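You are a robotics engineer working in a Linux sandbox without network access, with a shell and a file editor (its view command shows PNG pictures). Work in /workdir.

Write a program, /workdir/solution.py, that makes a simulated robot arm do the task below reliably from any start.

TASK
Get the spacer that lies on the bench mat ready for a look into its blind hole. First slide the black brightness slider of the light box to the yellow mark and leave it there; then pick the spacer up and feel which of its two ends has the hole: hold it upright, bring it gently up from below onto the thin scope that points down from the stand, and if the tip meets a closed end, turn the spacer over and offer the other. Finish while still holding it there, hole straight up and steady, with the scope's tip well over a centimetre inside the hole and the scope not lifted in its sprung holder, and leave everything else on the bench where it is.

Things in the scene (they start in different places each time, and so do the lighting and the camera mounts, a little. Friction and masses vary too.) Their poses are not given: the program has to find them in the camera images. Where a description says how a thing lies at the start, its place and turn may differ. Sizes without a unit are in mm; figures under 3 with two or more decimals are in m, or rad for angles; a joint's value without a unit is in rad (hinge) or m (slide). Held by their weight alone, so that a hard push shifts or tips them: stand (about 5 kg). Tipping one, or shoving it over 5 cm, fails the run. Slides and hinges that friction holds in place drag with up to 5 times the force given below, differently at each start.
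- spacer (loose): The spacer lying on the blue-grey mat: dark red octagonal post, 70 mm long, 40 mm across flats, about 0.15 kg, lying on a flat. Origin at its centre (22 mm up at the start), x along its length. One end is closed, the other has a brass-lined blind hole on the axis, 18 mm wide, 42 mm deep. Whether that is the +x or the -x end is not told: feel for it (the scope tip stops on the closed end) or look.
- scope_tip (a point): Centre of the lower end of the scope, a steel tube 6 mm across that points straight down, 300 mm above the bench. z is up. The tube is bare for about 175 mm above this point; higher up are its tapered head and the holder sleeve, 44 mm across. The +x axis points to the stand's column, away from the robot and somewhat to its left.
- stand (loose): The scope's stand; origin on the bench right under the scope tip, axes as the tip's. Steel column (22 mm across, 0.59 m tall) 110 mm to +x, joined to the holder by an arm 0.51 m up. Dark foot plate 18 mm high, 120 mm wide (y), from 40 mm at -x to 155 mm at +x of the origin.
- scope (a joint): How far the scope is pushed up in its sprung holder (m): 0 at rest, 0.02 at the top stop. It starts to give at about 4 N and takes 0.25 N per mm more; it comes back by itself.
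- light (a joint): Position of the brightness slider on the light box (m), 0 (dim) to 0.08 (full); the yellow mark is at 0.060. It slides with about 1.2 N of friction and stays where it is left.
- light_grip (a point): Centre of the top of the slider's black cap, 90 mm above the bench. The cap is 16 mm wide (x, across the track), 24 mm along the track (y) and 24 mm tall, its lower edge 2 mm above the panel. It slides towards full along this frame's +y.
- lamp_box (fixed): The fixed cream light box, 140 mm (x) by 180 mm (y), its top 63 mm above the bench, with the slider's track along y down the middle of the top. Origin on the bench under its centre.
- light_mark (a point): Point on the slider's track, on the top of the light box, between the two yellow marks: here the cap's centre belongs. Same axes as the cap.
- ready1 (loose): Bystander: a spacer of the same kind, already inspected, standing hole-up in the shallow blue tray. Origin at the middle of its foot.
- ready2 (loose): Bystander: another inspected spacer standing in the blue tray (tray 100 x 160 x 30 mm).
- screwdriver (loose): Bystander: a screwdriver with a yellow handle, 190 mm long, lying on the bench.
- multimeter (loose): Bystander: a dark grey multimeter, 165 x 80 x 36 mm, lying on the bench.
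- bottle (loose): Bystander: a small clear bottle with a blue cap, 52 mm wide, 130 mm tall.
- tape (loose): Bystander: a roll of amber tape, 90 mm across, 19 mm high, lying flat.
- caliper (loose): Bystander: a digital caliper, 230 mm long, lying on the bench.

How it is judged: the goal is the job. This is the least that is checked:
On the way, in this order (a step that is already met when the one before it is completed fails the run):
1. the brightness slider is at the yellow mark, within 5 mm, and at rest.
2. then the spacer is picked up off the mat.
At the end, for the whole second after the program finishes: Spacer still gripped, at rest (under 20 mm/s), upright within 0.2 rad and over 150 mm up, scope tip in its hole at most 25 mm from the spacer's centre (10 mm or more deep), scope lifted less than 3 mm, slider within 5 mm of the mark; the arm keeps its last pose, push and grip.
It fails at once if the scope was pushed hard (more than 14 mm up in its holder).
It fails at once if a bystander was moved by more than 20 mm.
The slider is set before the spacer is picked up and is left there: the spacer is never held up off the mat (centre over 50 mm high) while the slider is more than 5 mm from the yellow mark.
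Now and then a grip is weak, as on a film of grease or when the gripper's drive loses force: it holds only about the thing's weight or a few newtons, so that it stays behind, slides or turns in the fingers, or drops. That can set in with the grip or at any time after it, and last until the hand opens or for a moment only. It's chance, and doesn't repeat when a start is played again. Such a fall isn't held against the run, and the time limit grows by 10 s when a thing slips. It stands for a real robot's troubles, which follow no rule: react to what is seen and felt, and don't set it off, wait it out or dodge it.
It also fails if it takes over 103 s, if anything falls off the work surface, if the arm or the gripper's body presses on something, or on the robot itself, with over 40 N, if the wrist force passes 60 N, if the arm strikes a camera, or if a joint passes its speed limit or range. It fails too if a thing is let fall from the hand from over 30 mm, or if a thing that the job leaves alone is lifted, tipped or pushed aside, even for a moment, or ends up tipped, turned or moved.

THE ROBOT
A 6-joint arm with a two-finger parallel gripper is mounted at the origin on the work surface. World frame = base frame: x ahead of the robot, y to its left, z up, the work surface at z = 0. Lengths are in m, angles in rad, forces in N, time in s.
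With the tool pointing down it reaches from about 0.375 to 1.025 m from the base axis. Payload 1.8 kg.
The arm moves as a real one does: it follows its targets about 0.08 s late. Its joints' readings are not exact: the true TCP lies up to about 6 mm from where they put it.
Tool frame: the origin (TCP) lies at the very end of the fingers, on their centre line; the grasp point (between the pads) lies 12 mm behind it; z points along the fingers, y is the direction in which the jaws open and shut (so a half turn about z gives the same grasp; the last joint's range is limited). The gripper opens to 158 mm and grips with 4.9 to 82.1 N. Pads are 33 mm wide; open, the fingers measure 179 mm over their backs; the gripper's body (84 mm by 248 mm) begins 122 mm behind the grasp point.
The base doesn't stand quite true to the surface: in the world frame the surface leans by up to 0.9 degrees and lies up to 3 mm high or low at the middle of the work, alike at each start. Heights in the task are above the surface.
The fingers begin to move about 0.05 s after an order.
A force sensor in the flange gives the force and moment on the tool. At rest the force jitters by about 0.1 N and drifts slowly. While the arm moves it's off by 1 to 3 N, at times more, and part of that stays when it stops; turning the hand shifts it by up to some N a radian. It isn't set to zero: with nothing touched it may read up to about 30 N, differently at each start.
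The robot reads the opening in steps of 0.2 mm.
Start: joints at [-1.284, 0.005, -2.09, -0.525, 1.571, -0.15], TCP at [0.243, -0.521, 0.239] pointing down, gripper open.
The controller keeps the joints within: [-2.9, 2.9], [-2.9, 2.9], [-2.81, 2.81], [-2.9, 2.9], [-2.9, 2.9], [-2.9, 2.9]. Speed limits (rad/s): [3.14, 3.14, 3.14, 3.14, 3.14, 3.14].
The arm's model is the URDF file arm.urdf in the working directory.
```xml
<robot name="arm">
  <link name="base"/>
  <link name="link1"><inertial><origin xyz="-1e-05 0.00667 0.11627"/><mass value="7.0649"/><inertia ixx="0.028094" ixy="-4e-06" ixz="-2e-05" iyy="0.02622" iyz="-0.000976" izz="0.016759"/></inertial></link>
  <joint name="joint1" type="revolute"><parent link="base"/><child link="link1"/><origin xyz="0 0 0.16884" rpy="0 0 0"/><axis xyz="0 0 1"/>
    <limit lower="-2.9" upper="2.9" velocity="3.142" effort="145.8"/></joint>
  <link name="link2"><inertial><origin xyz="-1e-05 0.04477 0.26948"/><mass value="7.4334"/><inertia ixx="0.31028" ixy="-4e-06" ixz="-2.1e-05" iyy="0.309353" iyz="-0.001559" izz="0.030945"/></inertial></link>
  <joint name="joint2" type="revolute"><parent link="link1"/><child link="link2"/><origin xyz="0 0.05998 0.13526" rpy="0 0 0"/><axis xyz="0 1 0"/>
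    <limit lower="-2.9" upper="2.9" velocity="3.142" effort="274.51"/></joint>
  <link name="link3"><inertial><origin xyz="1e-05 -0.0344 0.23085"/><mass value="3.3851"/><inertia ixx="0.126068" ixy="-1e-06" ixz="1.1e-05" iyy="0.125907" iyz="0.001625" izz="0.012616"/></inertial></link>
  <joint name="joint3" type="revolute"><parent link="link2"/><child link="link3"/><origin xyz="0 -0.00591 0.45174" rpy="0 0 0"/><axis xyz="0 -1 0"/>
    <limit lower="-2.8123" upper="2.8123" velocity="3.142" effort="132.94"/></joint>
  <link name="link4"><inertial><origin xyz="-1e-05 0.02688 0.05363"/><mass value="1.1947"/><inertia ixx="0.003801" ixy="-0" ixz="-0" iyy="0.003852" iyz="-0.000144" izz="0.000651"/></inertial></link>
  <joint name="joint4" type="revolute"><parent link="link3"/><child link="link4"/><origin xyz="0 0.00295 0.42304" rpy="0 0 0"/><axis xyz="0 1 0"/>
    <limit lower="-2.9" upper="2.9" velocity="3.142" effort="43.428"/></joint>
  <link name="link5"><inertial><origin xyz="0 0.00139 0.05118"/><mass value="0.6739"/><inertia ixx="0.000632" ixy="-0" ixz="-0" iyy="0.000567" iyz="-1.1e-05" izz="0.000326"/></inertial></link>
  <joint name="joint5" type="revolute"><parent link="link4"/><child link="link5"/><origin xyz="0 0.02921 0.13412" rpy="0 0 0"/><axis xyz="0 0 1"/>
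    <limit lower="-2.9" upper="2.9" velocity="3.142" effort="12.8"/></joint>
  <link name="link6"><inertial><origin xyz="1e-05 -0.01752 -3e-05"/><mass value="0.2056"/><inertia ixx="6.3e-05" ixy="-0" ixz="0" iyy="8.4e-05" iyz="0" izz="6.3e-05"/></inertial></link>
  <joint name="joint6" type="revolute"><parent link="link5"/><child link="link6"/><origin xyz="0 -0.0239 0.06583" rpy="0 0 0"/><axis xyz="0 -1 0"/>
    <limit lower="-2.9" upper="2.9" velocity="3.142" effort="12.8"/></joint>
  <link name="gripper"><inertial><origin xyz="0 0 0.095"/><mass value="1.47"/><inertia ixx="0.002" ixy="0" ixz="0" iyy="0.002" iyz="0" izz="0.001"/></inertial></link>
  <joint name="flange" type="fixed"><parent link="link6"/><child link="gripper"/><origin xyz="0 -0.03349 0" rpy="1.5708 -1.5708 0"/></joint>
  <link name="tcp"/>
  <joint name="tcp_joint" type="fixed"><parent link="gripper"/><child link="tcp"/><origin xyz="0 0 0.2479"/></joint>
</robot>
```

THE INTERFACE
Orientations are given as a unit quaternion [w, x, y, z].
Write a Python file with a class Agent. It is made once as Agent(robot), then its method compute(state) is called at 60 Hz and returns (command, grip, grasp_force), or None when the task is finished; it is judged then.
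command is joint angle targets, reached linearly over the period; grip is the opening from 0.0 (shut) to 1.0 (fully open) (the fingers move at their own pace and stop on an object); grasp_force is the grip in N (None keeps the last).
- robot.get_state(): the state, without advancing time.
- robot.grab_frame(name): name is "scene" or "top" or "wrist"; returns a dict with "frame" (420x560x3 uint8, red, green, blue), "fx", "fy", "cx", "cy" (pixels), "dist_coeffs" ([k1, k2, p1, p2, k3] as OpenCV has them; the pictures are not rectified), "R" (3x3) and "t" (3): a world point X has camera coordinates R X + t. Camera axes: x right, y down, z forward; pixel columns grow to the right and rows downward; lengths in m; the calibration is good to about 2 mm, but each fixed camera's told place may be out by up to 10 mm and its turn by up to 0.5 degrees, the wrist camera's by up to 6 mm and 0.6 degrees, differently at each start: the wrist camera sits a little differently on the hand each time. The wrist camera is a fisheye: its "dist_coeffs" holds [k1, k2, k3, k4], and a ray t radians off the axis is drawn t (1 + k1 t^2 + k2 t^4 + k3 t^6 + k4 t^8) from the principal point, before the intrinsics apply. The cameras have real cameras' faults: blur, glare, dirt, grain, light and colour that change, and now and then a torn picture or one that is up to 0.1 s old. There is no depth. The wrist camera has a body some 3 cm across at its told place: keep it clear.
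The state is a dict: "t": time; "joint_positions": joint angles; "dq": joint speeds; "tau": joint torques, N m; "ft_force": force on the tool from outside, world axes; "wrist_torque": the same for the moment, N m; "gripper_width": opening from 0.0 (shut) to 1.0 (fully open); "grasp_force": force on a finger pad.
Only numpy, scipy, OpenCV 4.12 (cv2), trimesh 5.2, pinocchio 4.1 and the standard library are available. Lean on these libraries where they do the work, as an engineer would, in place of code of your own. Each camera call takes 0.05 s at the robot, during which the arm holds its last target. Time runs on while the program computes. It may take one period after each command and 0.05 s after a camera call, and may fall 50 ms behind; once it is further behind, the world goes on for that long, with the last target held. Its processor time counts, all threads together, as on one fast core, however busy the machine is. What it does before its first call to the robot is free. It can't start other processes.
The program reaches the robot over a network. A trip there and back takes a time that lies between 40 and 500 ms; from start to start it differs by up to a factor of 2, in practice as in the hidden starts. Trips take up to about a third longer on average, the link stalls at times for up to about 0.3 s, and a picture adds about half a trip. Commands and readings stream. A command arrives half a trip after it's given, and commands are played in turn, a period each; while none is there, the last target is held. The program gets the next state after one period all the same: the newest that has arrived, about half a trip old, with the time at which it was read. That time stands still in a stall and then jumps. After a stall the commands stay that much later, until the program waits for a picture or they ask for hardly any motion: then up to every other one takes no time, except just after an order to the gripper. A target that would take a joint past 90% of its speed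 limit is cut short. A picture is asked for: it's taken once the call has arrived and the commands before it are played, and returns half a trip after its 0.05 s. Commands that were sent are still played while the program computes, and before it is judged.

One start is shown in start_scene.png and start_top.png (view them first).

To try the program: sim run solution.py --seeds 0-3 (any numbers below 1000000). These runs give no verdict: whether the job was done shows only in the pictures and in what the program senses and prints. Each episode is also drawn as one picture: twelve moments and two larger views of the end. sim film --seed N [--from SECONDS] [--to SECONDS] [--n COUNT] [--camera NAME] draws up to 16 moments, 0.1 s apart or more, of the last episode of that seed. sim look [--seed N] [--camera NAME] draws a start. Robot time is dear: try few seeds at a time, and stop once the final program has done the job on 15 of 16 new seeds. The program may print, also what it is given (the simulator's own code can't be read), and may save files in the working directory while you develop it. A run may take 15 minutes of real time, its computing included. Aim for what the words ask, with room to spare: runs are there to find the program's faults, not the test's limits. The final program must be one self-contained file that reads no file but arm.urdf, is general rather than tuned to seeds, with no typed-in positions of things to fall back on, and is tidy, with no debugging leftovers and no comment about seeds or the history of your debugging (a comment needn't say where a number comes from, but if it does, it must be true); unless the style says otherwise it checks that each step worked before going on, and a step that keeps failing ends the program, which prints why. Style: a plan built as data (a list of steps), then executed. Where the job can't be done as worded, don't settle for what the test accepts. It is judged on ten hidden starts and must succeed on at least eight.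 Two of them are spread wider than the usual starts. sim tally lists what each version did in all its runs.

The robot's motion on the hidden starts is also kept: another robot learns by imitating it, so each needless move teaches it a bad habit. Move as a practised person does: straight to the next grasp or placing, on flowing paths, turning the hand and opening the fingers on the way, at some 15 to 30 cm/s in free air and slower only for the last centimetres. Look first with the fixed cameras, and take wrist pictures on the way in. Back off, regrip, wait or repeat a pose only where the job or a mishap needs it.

View /workdir/start_scene.png

View /workdir/start_top.png

```bash
cd /workdir; ls -la; cat arm.urdf; sim --help; nproc; python3 -V
```

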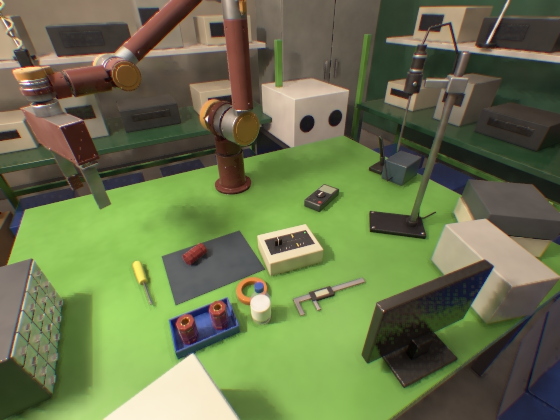

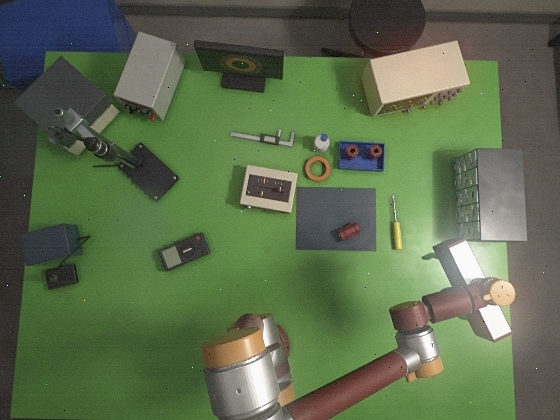

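```text
total 664
drwxr-xr-x  3 agent agent   4096 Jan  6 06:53 .
drwxr-xr-x 23 root  root    4096 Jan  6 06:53 ..
-rw-r--r--  1 agent agent   3046 Jan  1  1970 arm.urdf
drwxr-xr-x  2 agent agent   4096 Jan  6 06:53 pics
-rw-r--r--  1 agent agent 277689 Jan  1  1970 start_scene.png
-rw-r--r--  1 agent agent 383397 Jan  1  1970 start_top.png
<robot name="arm">
  <link name="base"/>
  <link name="link1"><inertial><origin xyz="-1e-05 0.00667 0.11627"/><mass value="7.0649"/><inertia ixx="0.028094" ixy="-4e-06" ixz="-2e-05" iyy="0.02622" iyz="-0.000976" izz="0.016759"/></inertial></link>
  <joint name="joint1" type="revolute"><parent link="base"/><child link="link1"/><origin xyz="0 0 0.16884" rpy="0 0 0"/><axis xyz="0 0 1"/>
    <limit lower="-2.9" upper="2.9" velocity="3.142" effort="145.8"/></joint>
  <link name="link2"><inertial><origin xyz="-1e-05 0.04477 0.26948"/><mass value="7.4334"/><inertia ixx="0.31028" ixy="-4e-06" ixz="-2.1e-05" iyy="0.309353" iyz="-0.001559" izz="0.030945"/></inertial></link>
  <joint name="joint2" type="revolute"><parent link="link1"/><child link="link2"/><origin xyz="0 0.05998 0.13526" rpy="0 0 0"/><axis xyz="0 1 0"/>
    <limit lower="-2.9" upper="2.9" velocity="3.142" effort="274.51"/></joint>
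  <link name="link3"><inertial><origin xyz="1e-05 -0.0344 0.23085"/><mass value="3.3851"/><inertia ixx="0.126068" ixy="-1e-06" ixz="1.1e-05" iyy="0.125907" iyz="0.001625" izz="0.012616"/></inertial></link>
  <joint name="joint3" type="revolute"><parent link="link2"/><child link="link3"/><origin xyz="0 -0.00591 0.45174" rpy="0 0 0"/><axis xyz="0 -1 0"/>
    <limit lower="-2.8123" upper="2.8123" velocity="3.142" effort="132.94"/></joint>
  <link name="link4"><inertial><origin xyz="-1e-05 0.02688 0.05363"/><mass value="1.1947"/><inertia ixx="0.003801" ixy="-0" ixz="-0" iyy="0.003852" iyz="-0.000144" izz="0.000651"/></inertial></link>
  <joint name="joint4" type="revolute"><parent link="link3"/><child link="link4"/><origin xyz="0 0.00295 0.42304" rpy="0 0 0"/><axis xyz="0 1 0"/>
    <limit lower="-2.9" upper="2.9" velocity="3.142" effort="43.428"/></joint>
  <link name="link5"><inertial><origin xyz="0 0.00139 0.05118"/><mass value="0.6739"/><inertia ixx="0.000632" ixy="-0" ixz="-0" iyy="0.000567" iyz="-1.1e-05" izz="0.000326"/></inertial></link>
  <joint name="joint5" type="revolute"><parent link="link4"/><child link="link5"/><origin xyz="0 0.02921 0.13412" rpy="0 0 0"/><axis xyz="0 0 1"/>
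    <limit lower="-2.9" upper="2.9" velocity="3.142" effort="12.8"/></joint>
  <link name="link6"><inertial><origin xyz="1e-05 -0.01752 -3e-05"/><mass value="0.2056"/><inertia ixx="6.3e-05" ixy="-0" ixz="0" iyy="8.4e-05" iyz="0" izz="6.3e-05"/></inertial></link>
  <joint name="joint6" type="revolute"><parent link="link5"/><child link="link6"/><origin xyz="0 -0.0239 0.06583" rpy="0 0 0"/><axis xyz="0 -1 0"/>
    <limit lower="-2.9" upper="2.9" velocity="3.142" effort="12.8"/></joint>
  <link name="gripper"><inertial><origin xyz="0 0 0.095"/><mass value="1.47"/><inertia ixx="0.002" ixy="0" ixz="0" iyy="0.002" iyz="0" izz="0.001"/></inertial></link>
  <joint name="flange" type="fixed"><parent link="link6"/><child link="gripper"/><origin xyz="0 -0.03349 0" rpy="1.5708 -1.5708 0"/></joint>
  <link name="tcp"/>
  <joint name="tcp_joint" type="fixed"><parent link="gripper"/><child link="tcp"/><origin xyz="0 0 0.2479"/></joint>
</robot>usage: sim [-h] {run,look,film,tally} ...

positional arguments:
  {run,look,film,tally}

options:
  -h, --help            show this help message and exit
4
Python 3.13.15
```

```bash
cd /workdir; for c in run look film tally; do sim $c --help; done; ls pics; sim look --seed 1; sim look --seed 1 --camera wrist; ls pics; python3 -c "import matplotlib; print(1)"; python3 -c "import PIL; print(1)"
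```

```text
usage: sim run [-h] [--seeds SEEDS] [--film] program

positional arguments:
  program

options:
  -h, --help     show this help message and exit
  --seeds SEEDS
  --film
usage: sim look [-h] [--seed SEED] [--camera CAMERA]

options:
  -h, --help       show this help message and exit
  --seed SEED
  --camera CAMERA
usage: sim film [-h] [--seed SEED] [--from START] [--to STOP] [--n N]
                [--camera CAMERA]

options:
  -h, --help       show this help message and exit
  --seed SEED
  --from START
  --to STOP
  --n N
  --camera CAMERA
usage: sim tally [-h] [program]

positional arguments:
  program

options:
  -h, --help  show this help message and exit
picture: /workdir/pics/look_1.png
picture: /workdir/pics/look_2.png
look_1.png
look_2.png
1
Traceback (most recent call last):
  File "<string>", line 1, in <module>
    import matplotlib; print(1)
    ^^^^^^^^^^^^^^^^^
ModuleNotFoundError: No module named 'matplotlib'
```

View /workdir/pics/look_1.png

View /workdir/pics/look_2.png

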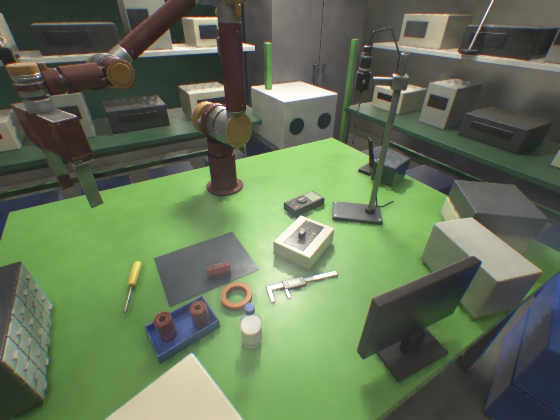

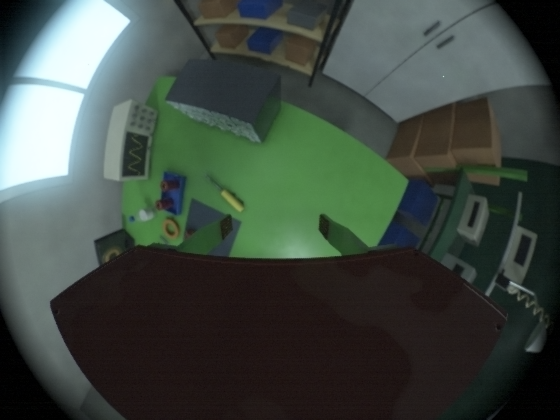

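```bash
cd /workdir; sim run dev/grab.py --seeds 1-11 | grep -E "seed|C \[" | sed -E "s/'R'.*C \[/C [/" | cut -c1-260
cat > dev/mont.py <<'E'
import pickle,cv2,numpy as np
for n,k in(('top',0),('scene',1)):
  for g in range(2):
    ims=[pickle.load(open(f'data/start_{i}.pkl','rb'))[k]['frame'] for i in range(6*g,6*g+6)]
    cv2.imwrite(f'pics/m_{n}{g}.png',np.vstack([np.hstack(ims[:3]),np.hstack(ims[3:])])[...,::-1])
E
python3 dev/mont.py
```

View /workdir/pics/m_top0.png

View /workdir/pics/m_top1.png

View /workdir/pics/m_scene0.png

View /workdir/pics/m_scene1.png

```text
seed 1: ran (3.37 s)
    top {'fx': 431.9788, 'fy': 431.9788, 'cx': 276.805, 'cy': 189.9875, 'dist_coeffs': [0.0, 0.0, 0.0, 0.0, 0.0], C [ 0.30711116 -0.02031542  1.54591299] 0.1917
    scene {'fx': 288.9833, 'fy': 288.9833, 'cx': 279.5, 'cy': 209.5, 'dist_coeffs': [-0.0033, 0.0014, 0.0, 0.0, 0.0], C [ 1.1558837  -0.38557386  0.68345121] 0.4583
    wrist {'fx': 133.4375, 'fy': 133.175, 'cx': 280.375, 'cy': 207.4438, 'dist_coeffs': [0.1013, -0.0175, 0.0, 0.0], C [ 0.2689571  -0.58846717  0.46533048] 0.75
seed 2: ran (3.88 s)
    top {'fx': 431.9788, 'fy': 431.9788, 'cx': 276.805, 'cy': 189.9875, 'dist_coeffs': [0.0, 0.0, 0.0, 0.0, 0.0], C [ 0.32206733 -0.00534725  1.55577404] 0.2833
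    scene {'fx': 288.9833, 'fy': 288.9833, 'cx': 279.5, 'cy': 209.5, 'dist_coeffs': [-0.0033, 0.0014, 0.0, 0.0, 0.0], C [ 1.16943595 -0.35613083  0.70765537] 0.6167
    wrist {'fx': 133.4375, 'fy': 133.175, 'cx': 280.375, 'cy': 207.4438, 'dist_coeffs': [0.1013, -0.0175, 0.0, 0.0], C [ 0.26893215 -0.5884777   0.46533788] 0.9667
seed 3: ran (3.82 s)
    top {'fx': 431.9788, 'fy': 431.9788, 'cx': 276.805, 'cy': 189.9875, 'dist_coeffs': [0.0, 0.0, 0.0, 0.0, 0.0], C [ 0.33463159 -0.02189642  1.55568962] 0.2583
    scene {'fx': 288.9833, 'fy': 288.9833, 'cx': 279.5, 'cy': 209.5, 'dist_coeffs': [-0.0033, 0.0014, 0.0, 0.0, 0.0], C [ 1.16996442 -0.3706796   0.70910883] 0.5667
    wrist {'fx': 133.4375, 'fy': 133.175, 'cx': 280.375, 'cy': 207.4438, 'dist_coeffs': [0.1013, -0.0175, 0.0, 0.0], C [ 0.26894308 -0.58847351  0.46532947] 0.9667
seed 4: ran (4.03 s)
    top {'fx': 431.9788, 'fy': 431.9788, 'cx': 276.805, 'cy': 189.9875, 'dist_coeffs': [0.0, 0.0, 0.0, 0.0, 0.0], C [ 0.30899078 -0.03401107  1.54744627] 0.2917
    scene {'fx': 288.9833, 'fy': 288.9833, 'cx': 279.5, 'cy': 209.5, 'dist_coeffs': [-0.0033, 0.0014, 0.0, 0.0, 0.0], C [ 1.16711484 -0.346833    0.71235977] 0.7083
    wrist {'fx': 133.4375, 'fy': 133.175, 'cx': 280.375, 'cy': 207.4438, 'dist_coeffs': [0.1013, -0.0175, 0.0, 0.0], C [ 0.26895811 -0.58846744  0.46532571] 1.05
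seed 5: ran (4.04 s)
    top {'fx': 431.9788, 'fy': 431.9788, 'cx': 276.805, 'cy': 189.9875, 'dist_coeffs': [0.0, 0.0, 0.0, 0.0, 0.0], C [ 0.31912188 -0.00970614  1.53645689] 0.425
    scene {'fx': 288.9833, 'fy': 288.9833, 'cx': 279.5, 'cy': 209.5, 'dist_coeffs': [-0.0033, 0.0014, 0.0, 0.0, 0.0], C [ 1.15965469 -0.37520471  0.70993757] 0.7667
    wrist {'fx': 133.4375, 'fy': 133.175, 'cx': 280.375, 'cy': 207.4438, 'dist_coeffs': [0.1013, -0.0175, 0.0, 0.0], C [ 0.2689368  -0.58847468  0.46533301] 1.1083
seed 6: ran (3.43 s)
    top {'fx': 431.9788, 'fy': 431.9788, 'cx': 276.805, 'cy': 189.9875, 'dist_coeffs': [0.0, 0.0, 0.0, 0.0, 0.0], C [ 0.34453034 -0.03474436  1.54148569] 0.175
    scene {'fx': 288.9833, 'fy': 288.9833, 'cx': 279.5, 'cy': 209.5, 'dist_coeffs': [-0.0033, 0.0014, 0.0, 0.0, 0.0], C [ 1.15403426 -0.36801716  0.71776681] 0.475
    wrist {'fx': 133.4375, 'fy': 133.175, 'cx': 280.375, 'cy': 207.4438, 'dist_coeffs': [0.1013, -0.0175, 0.0, 0.0], C [ 0.26895408 -0.58846833  0.46532977] 0.7417
seed 7: ran (3.38 s)
    top {'fx': 431.9788, 'fy': 431.9788, 'cx': 276.805, 'cy': 189.9875, 'dist_coeffs': [0.0, 0.0, 0.0, 0.0, 0.0], C [ 0.30287098 -0.03174323  1.53088679] 0.1833
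    scene {'fx': 288.9833, 'fy': 288.9833, 'cx': 279.5, 'cy': 209.5, 'dist_coeffs': [-0.0033, 0.0014, 0.0, 0.0, 0.0], C [ 1.14453981 -0.37921234  0.68417615] 0.45
    wrist {'fx': 133.4375, 'fy': 133.175, 'cx': 280.375, 'cy': 207.4438, 'dist_coeffs': [0.1013, -0.0175, 0.0, 0.0], C [ 0.26895628 -0.58846668  0.46532994] 0.7333
seed 8: ran (3.88 s)
    top {'fx': 431.9788, 'fy': 431.9788, 'cx': 276.805, 'cy': 189.9875, 'dist_coeffs': [0.0, 0.0, 0.0, 0.0, 0.0], C [ 0.34105096 -0.01505952  1.54511177] 0.2583
    scene {'fx': 288.9833, 'fy': 288.9833, 'cx': 279.5, 'cy': 209.5, 'dist_coeffs': [-0.0033, 0.0014, 0.0, 0.0, 0.0], C [ 1.18696832 -0.36372006  0.6837207 ] 0.5833
    wrist {'fx': 133.4375, 'fy': 133.175, 'cx': 280.375, 'cy': 207.4438, 'dist_coeffs': [0.1013, -0.0175, 0.0, 0.0], C [ 0.26893173 -0.58847574  0.46533613] 0.9333
seed 9: ran (3.23 s)
    top {'fx': 431.9788, 'fy': 431.9788, 'cx': 276.805, 'cy': 189.9875, 'dist_coeffs': [0.0, 0.0, 0.0, 0.0, 0.0], C [ 0.32210007 -0.02013427  1.55254746] 0.1833
    scene {'fx': 288.9833, 'fy': 288.9833, 'cx': 279.5, 'cy': 209.5, 'dist_coeffs': [-0.0033, 0.0014, 0.0, 0.0, 0.0], C [ 1.15648494 -0.35622736  0.69669763] 0.4417
    wrist {'fx': 133.4375, 'fy': 133.175, 'cx': 280.375, 'cy': 207.4438, 'dist_coeffs': [0.1013, -0.0175, 0.0, 0.0], C [ 0.26895592 -0.58847257  0.46533788] 0.6833
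seed 10: ran (3.88 s)
    top {'fx': 431.9788, 'fy': 431.9788, 'cx': 276.805, 'cy': 189.9875, 'dist_coeffs': [0.0, 0.0, 0.0, 0.0, 0.0], C [ 0.34632073 -0.0338074   1.55682964] 0.25
    scene {'fx': 288.9833, 'fy': 288.9833, 'cx': 279.5, 'cy': 209.5, 'dist_coeffs': [-0.0033, 0.0014, 0.0, 0.0, 0.0], C [ 1.15451555 -0.35698705  0.70892327] 0.6
    wrist {'fx': 133.4375, 'fy': 133.175, 'cx': 280.375, 'cy': 207.4438, 'dist_coeffs': [0.1013, -0.0175, 0.0, 0.0], C [ 0.26894766 -0.58847504  0.46533153] 0.9083
seed 11: ran (3.2 s)
    top {'fx': 431.9788, 'fy': 431.9788, 'cx': 276.805, 'cy': 189.9875, 'dist_coeffs': [0.0, 0.0, 0.0, 0.0, 0.0], C [ 0.31399335 -0.02993647  1.55801883] 0.1833
    scene {'fx': 288.9833, 'fy': 288.9833, 'cx': 279.5, 'cy': 209.5, 'dist_coeffs': [-0.0033, 0.0014, 0.0, 0.0, 0.0], C [ 1.1454173  -0.34802249  0.70794755] 0.4333
    wrist {'fx': 133.4375, 'fy': 133.175, 'cx': 280.375, 'cy': 207.4438, 'dist_coeffs': [0.1013, -0.0175, 0.0, 0.0], C [ 0.26894074 -0.58847281  0.46533333] 0.6667
seed 1 drawn, picture: /workdir/pics/film_12_1.png
seed 2 drawn, picture: /workdir/pics/film_12_2.png
seed 3 drawn, picture: /workdir/pics/film_12_3.png
seed 4 drawn, picture: /workdir/pics/film_12_4.png
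seed 5 drawn, picture: /workdir/pics/film_12_5.png
seed 6 drawn, picture: /workdir/pics/film_12_6.png
seed 7 drawn, picture: /workdir/pics/film_12_7.png
seed 8 drawn, picture: /workdir/pics/film_12_8.png
seed 9 drawn, picture: /workdir/pics/film_12_9.png
seed 10 drawn, picture: /workdir/pics/film_12_10.png
seed 11 drawn, picture: /workdir/pics/film_12_11.png
```

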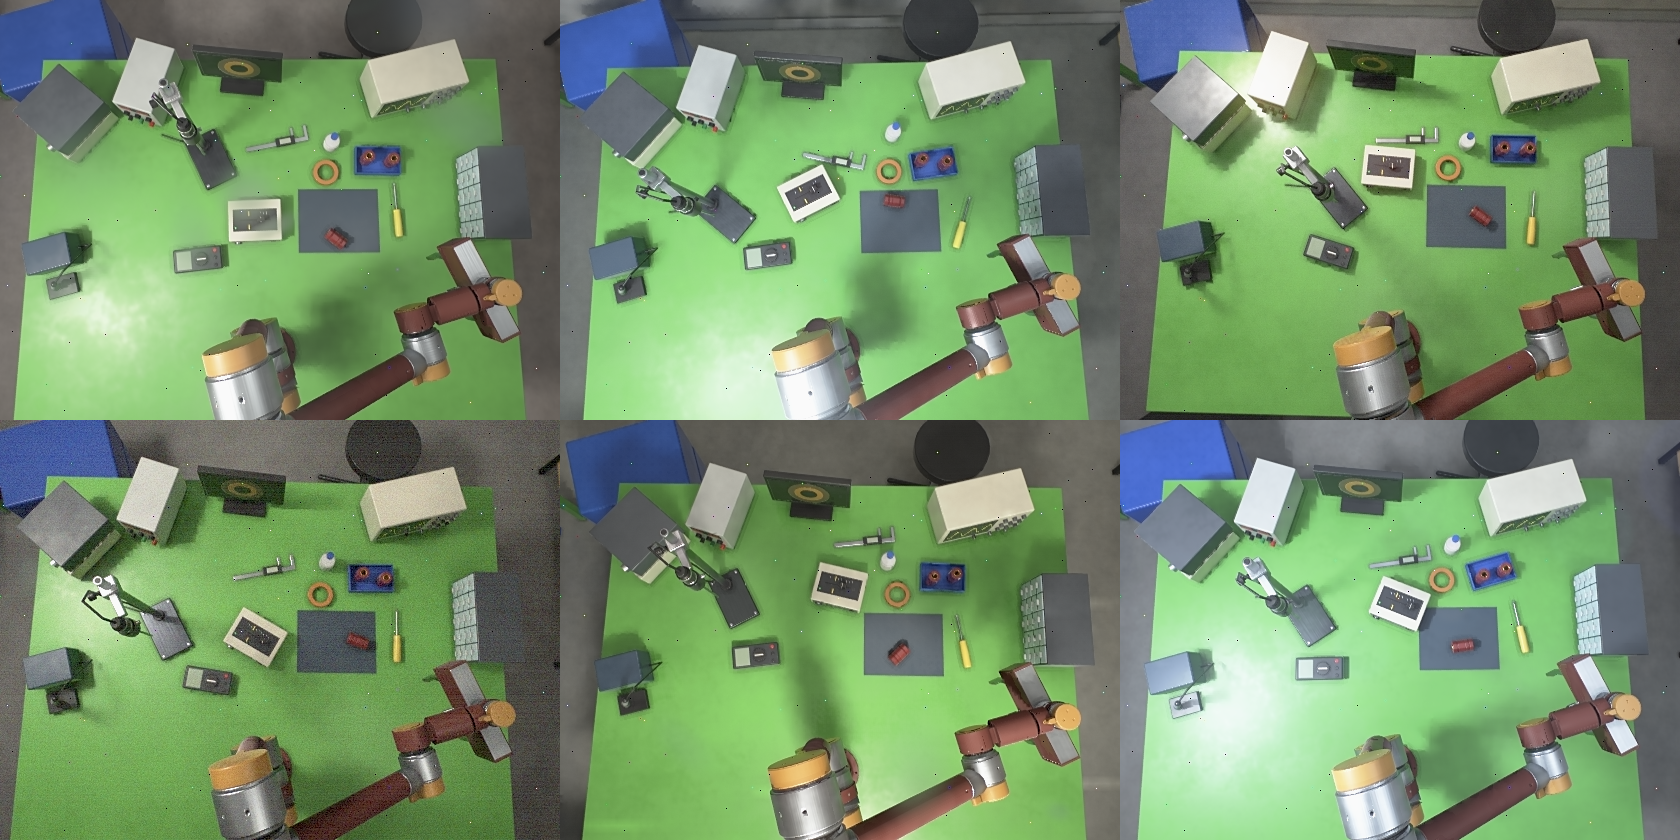

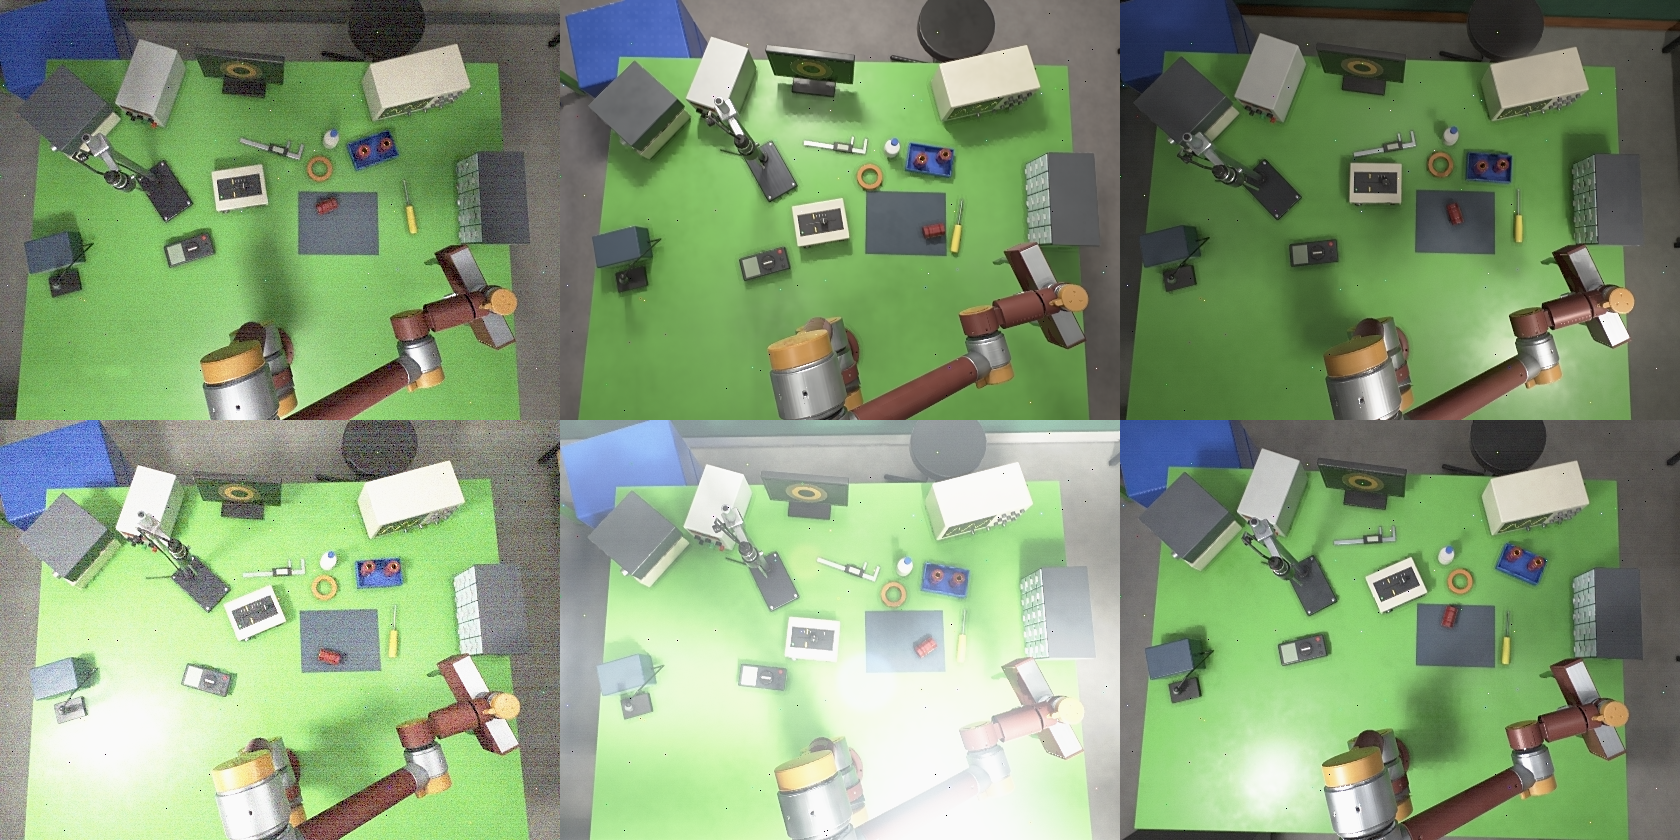

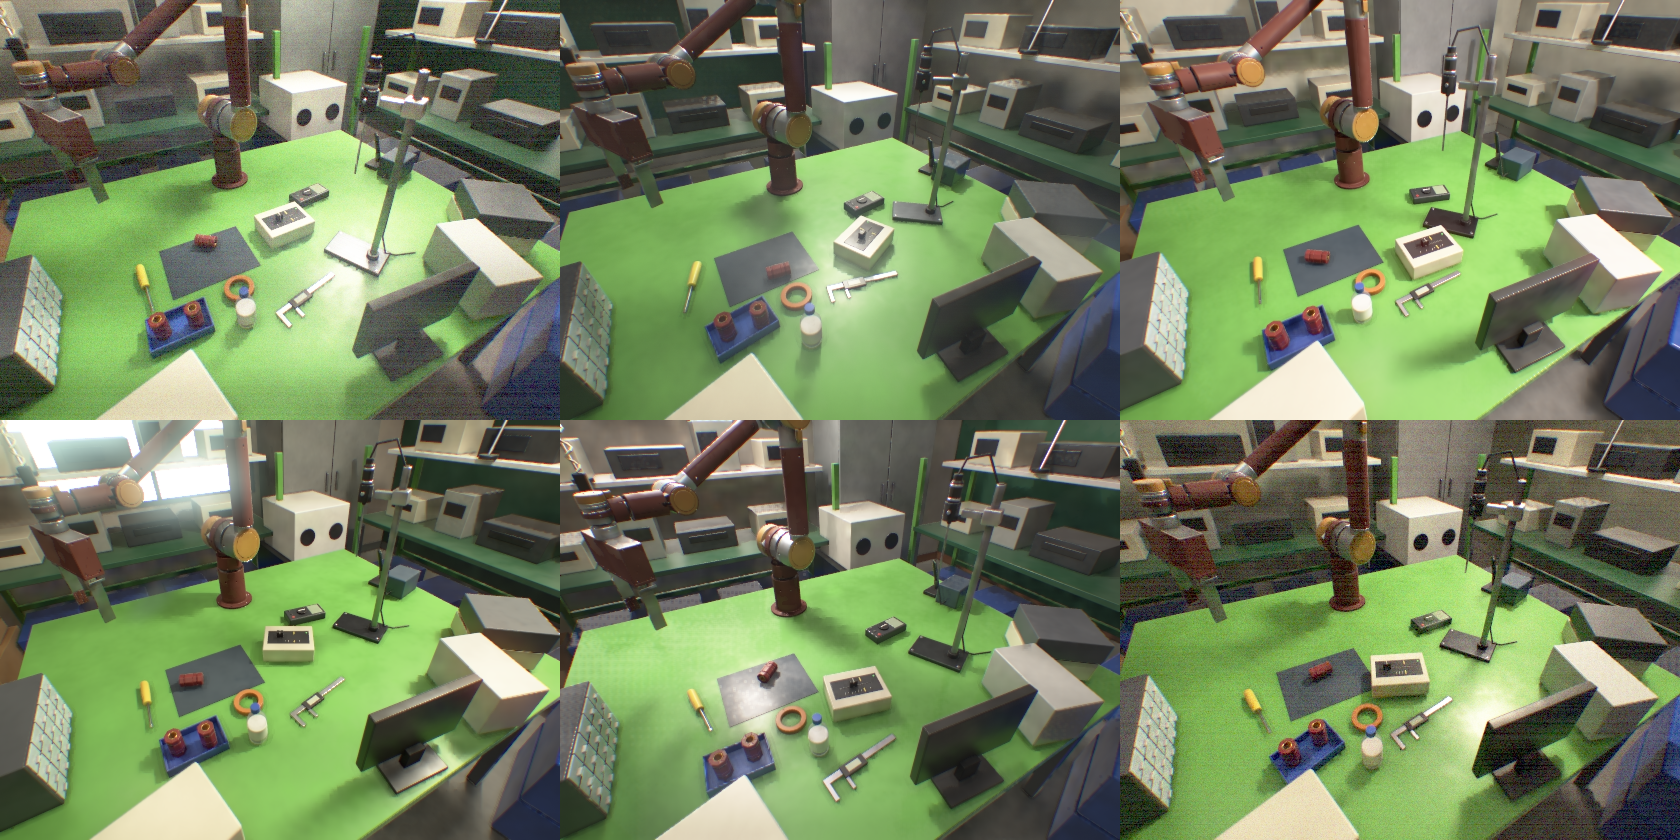

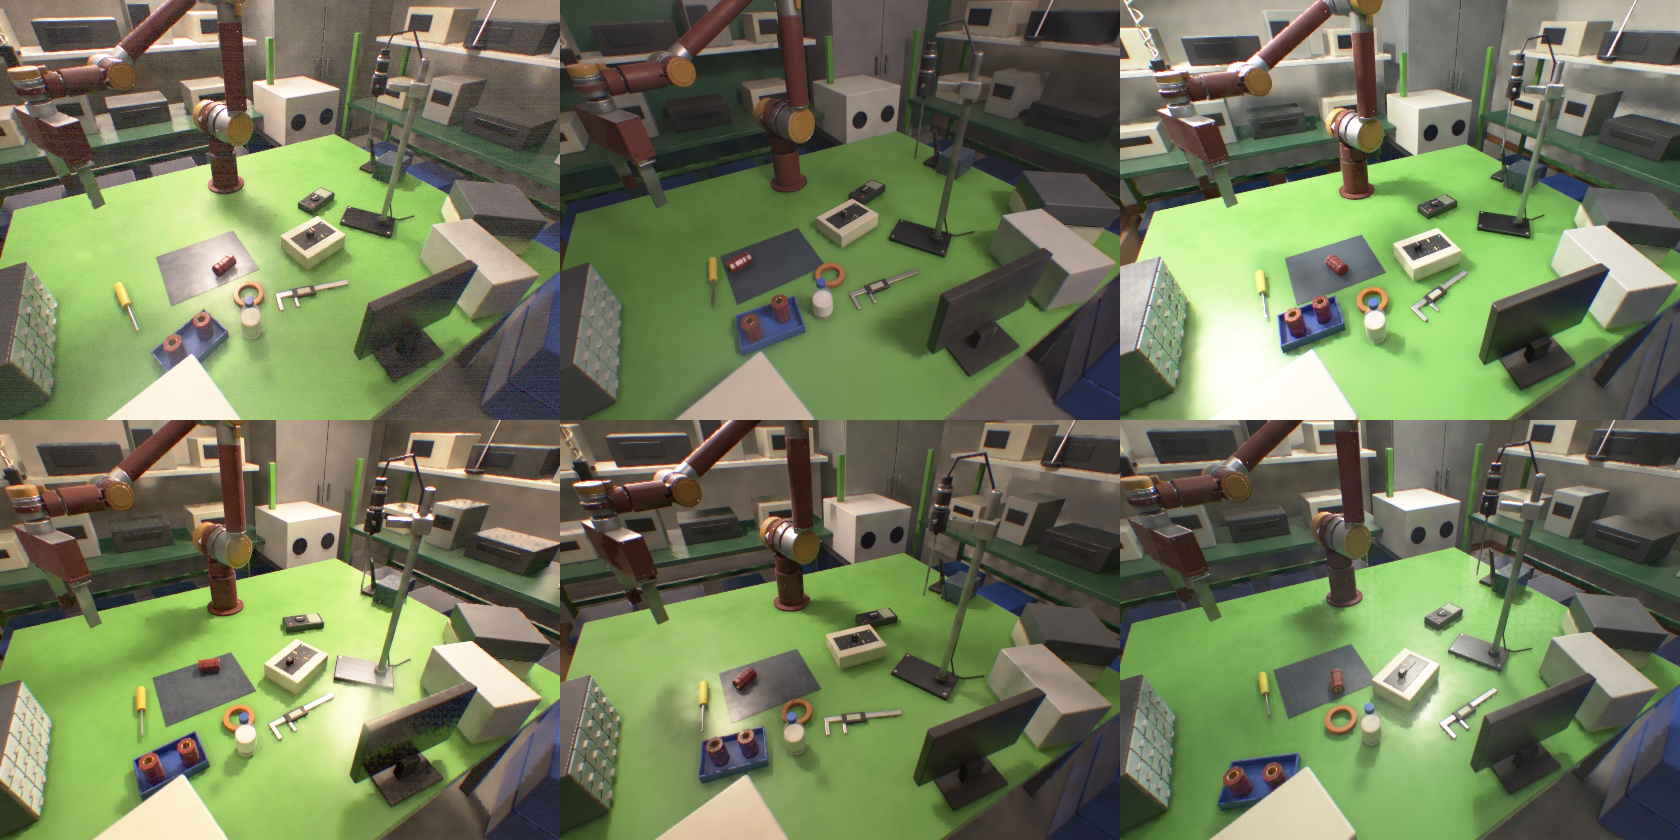

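```bash
cd /workdir; cat > dev/z.py <<'E'
import pickle,cv2,numpy as np
def proj(f,X):
    c=X@f['R'].T+f['t']; 
    if f['name']=='wrist':
        r=np.hypot(c[...,0],c[...,1]); t=np.arctan2(r,c[...,2]); k=f['dist_coeffs']; s=t*(1+k[0]*t*t+k[1]*t**4)/np.maximum(r,1e-9)
    else: s=1/c[...,2]
    return np.stack([f['fx']*c[...,0]*s+f['cx'],f['fy']*c[...,1]*s+f['cy']],-1)
def rect(f,z,x0,x1,y0,y1,res):
    x,y=np.meshgrid(np.arange(x1,x0,-res),np.arange(y1,y0,-res),indexing='ij')
    uv=proj(f,np.stack([x,y,0*x+z],-1)).astype('f4'); return cv2.remap(f['frame'],uv[...,0],uv[...,1],cv2.INTER_CUBIC)
if __name__=='__main__':
  rows=[];top=[]
  for i in range(12):
    F=pickle.load(open(f'data/start_{i}.pkl','rb'))
    im=rect(F[0],.03,.45,.72,-.4,-.05,.002).astype(float); r=cv2.GaussianBlur(im[...,0]-im[...,1],(0,0),5); a,b=np.unravel_index(r.argmax(),r.shape)
    p=np.array([.72-a*.002,-.05-b*.002,.022]); print(i,p)
    col=[]
    for f in F[:3]:
        u=proj(f,p); col.append(cv2.resize(cv2.getRectSubPix(f['frame'],(40,40),tuple(u)),(280,280),interpolation=cv2.INTER_CUBIC))
    rows.append(np.vstack(col))
    top.append(rect(F[0],.063,.45,.85,-.15,.27,.001)[:400,:420])
  cv2.imwrite('pics/a.png',np.vstack([np.hstack(rows[:6]),np.hstack(rows[6:])])[...,::-1])
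  cv2.imwrite('pics/b.png',np.vstack([np.hstack(top[i:i+4]) for i in (0,4,8)])[...,::-1])
E
python3 dev/z.py
```

View /workdir/pics/a.png

View /workdir/pics/b.png

```text
0 [ 0.666 -0.342  0.022]
1 [ 0.502 -0.198  0.022]
2 [ 0.452 -0.286  0.022]
3 [ 0.452 -0.302  0.022]
4 [ 0.668 -0.344  0.022]
5 [ 0.654 -0.324  0.022]
6 [ 0.494 -0.198  0.022]
7 [ 0.686 -0.374  0.022]
8 [ 0.452 -0.244  0.022]
9 [ 0.704 -0.344  0.022]
10 [ 0.664 -0.36   0.022]
11 [ 0.506 -0.21   0.022]
```

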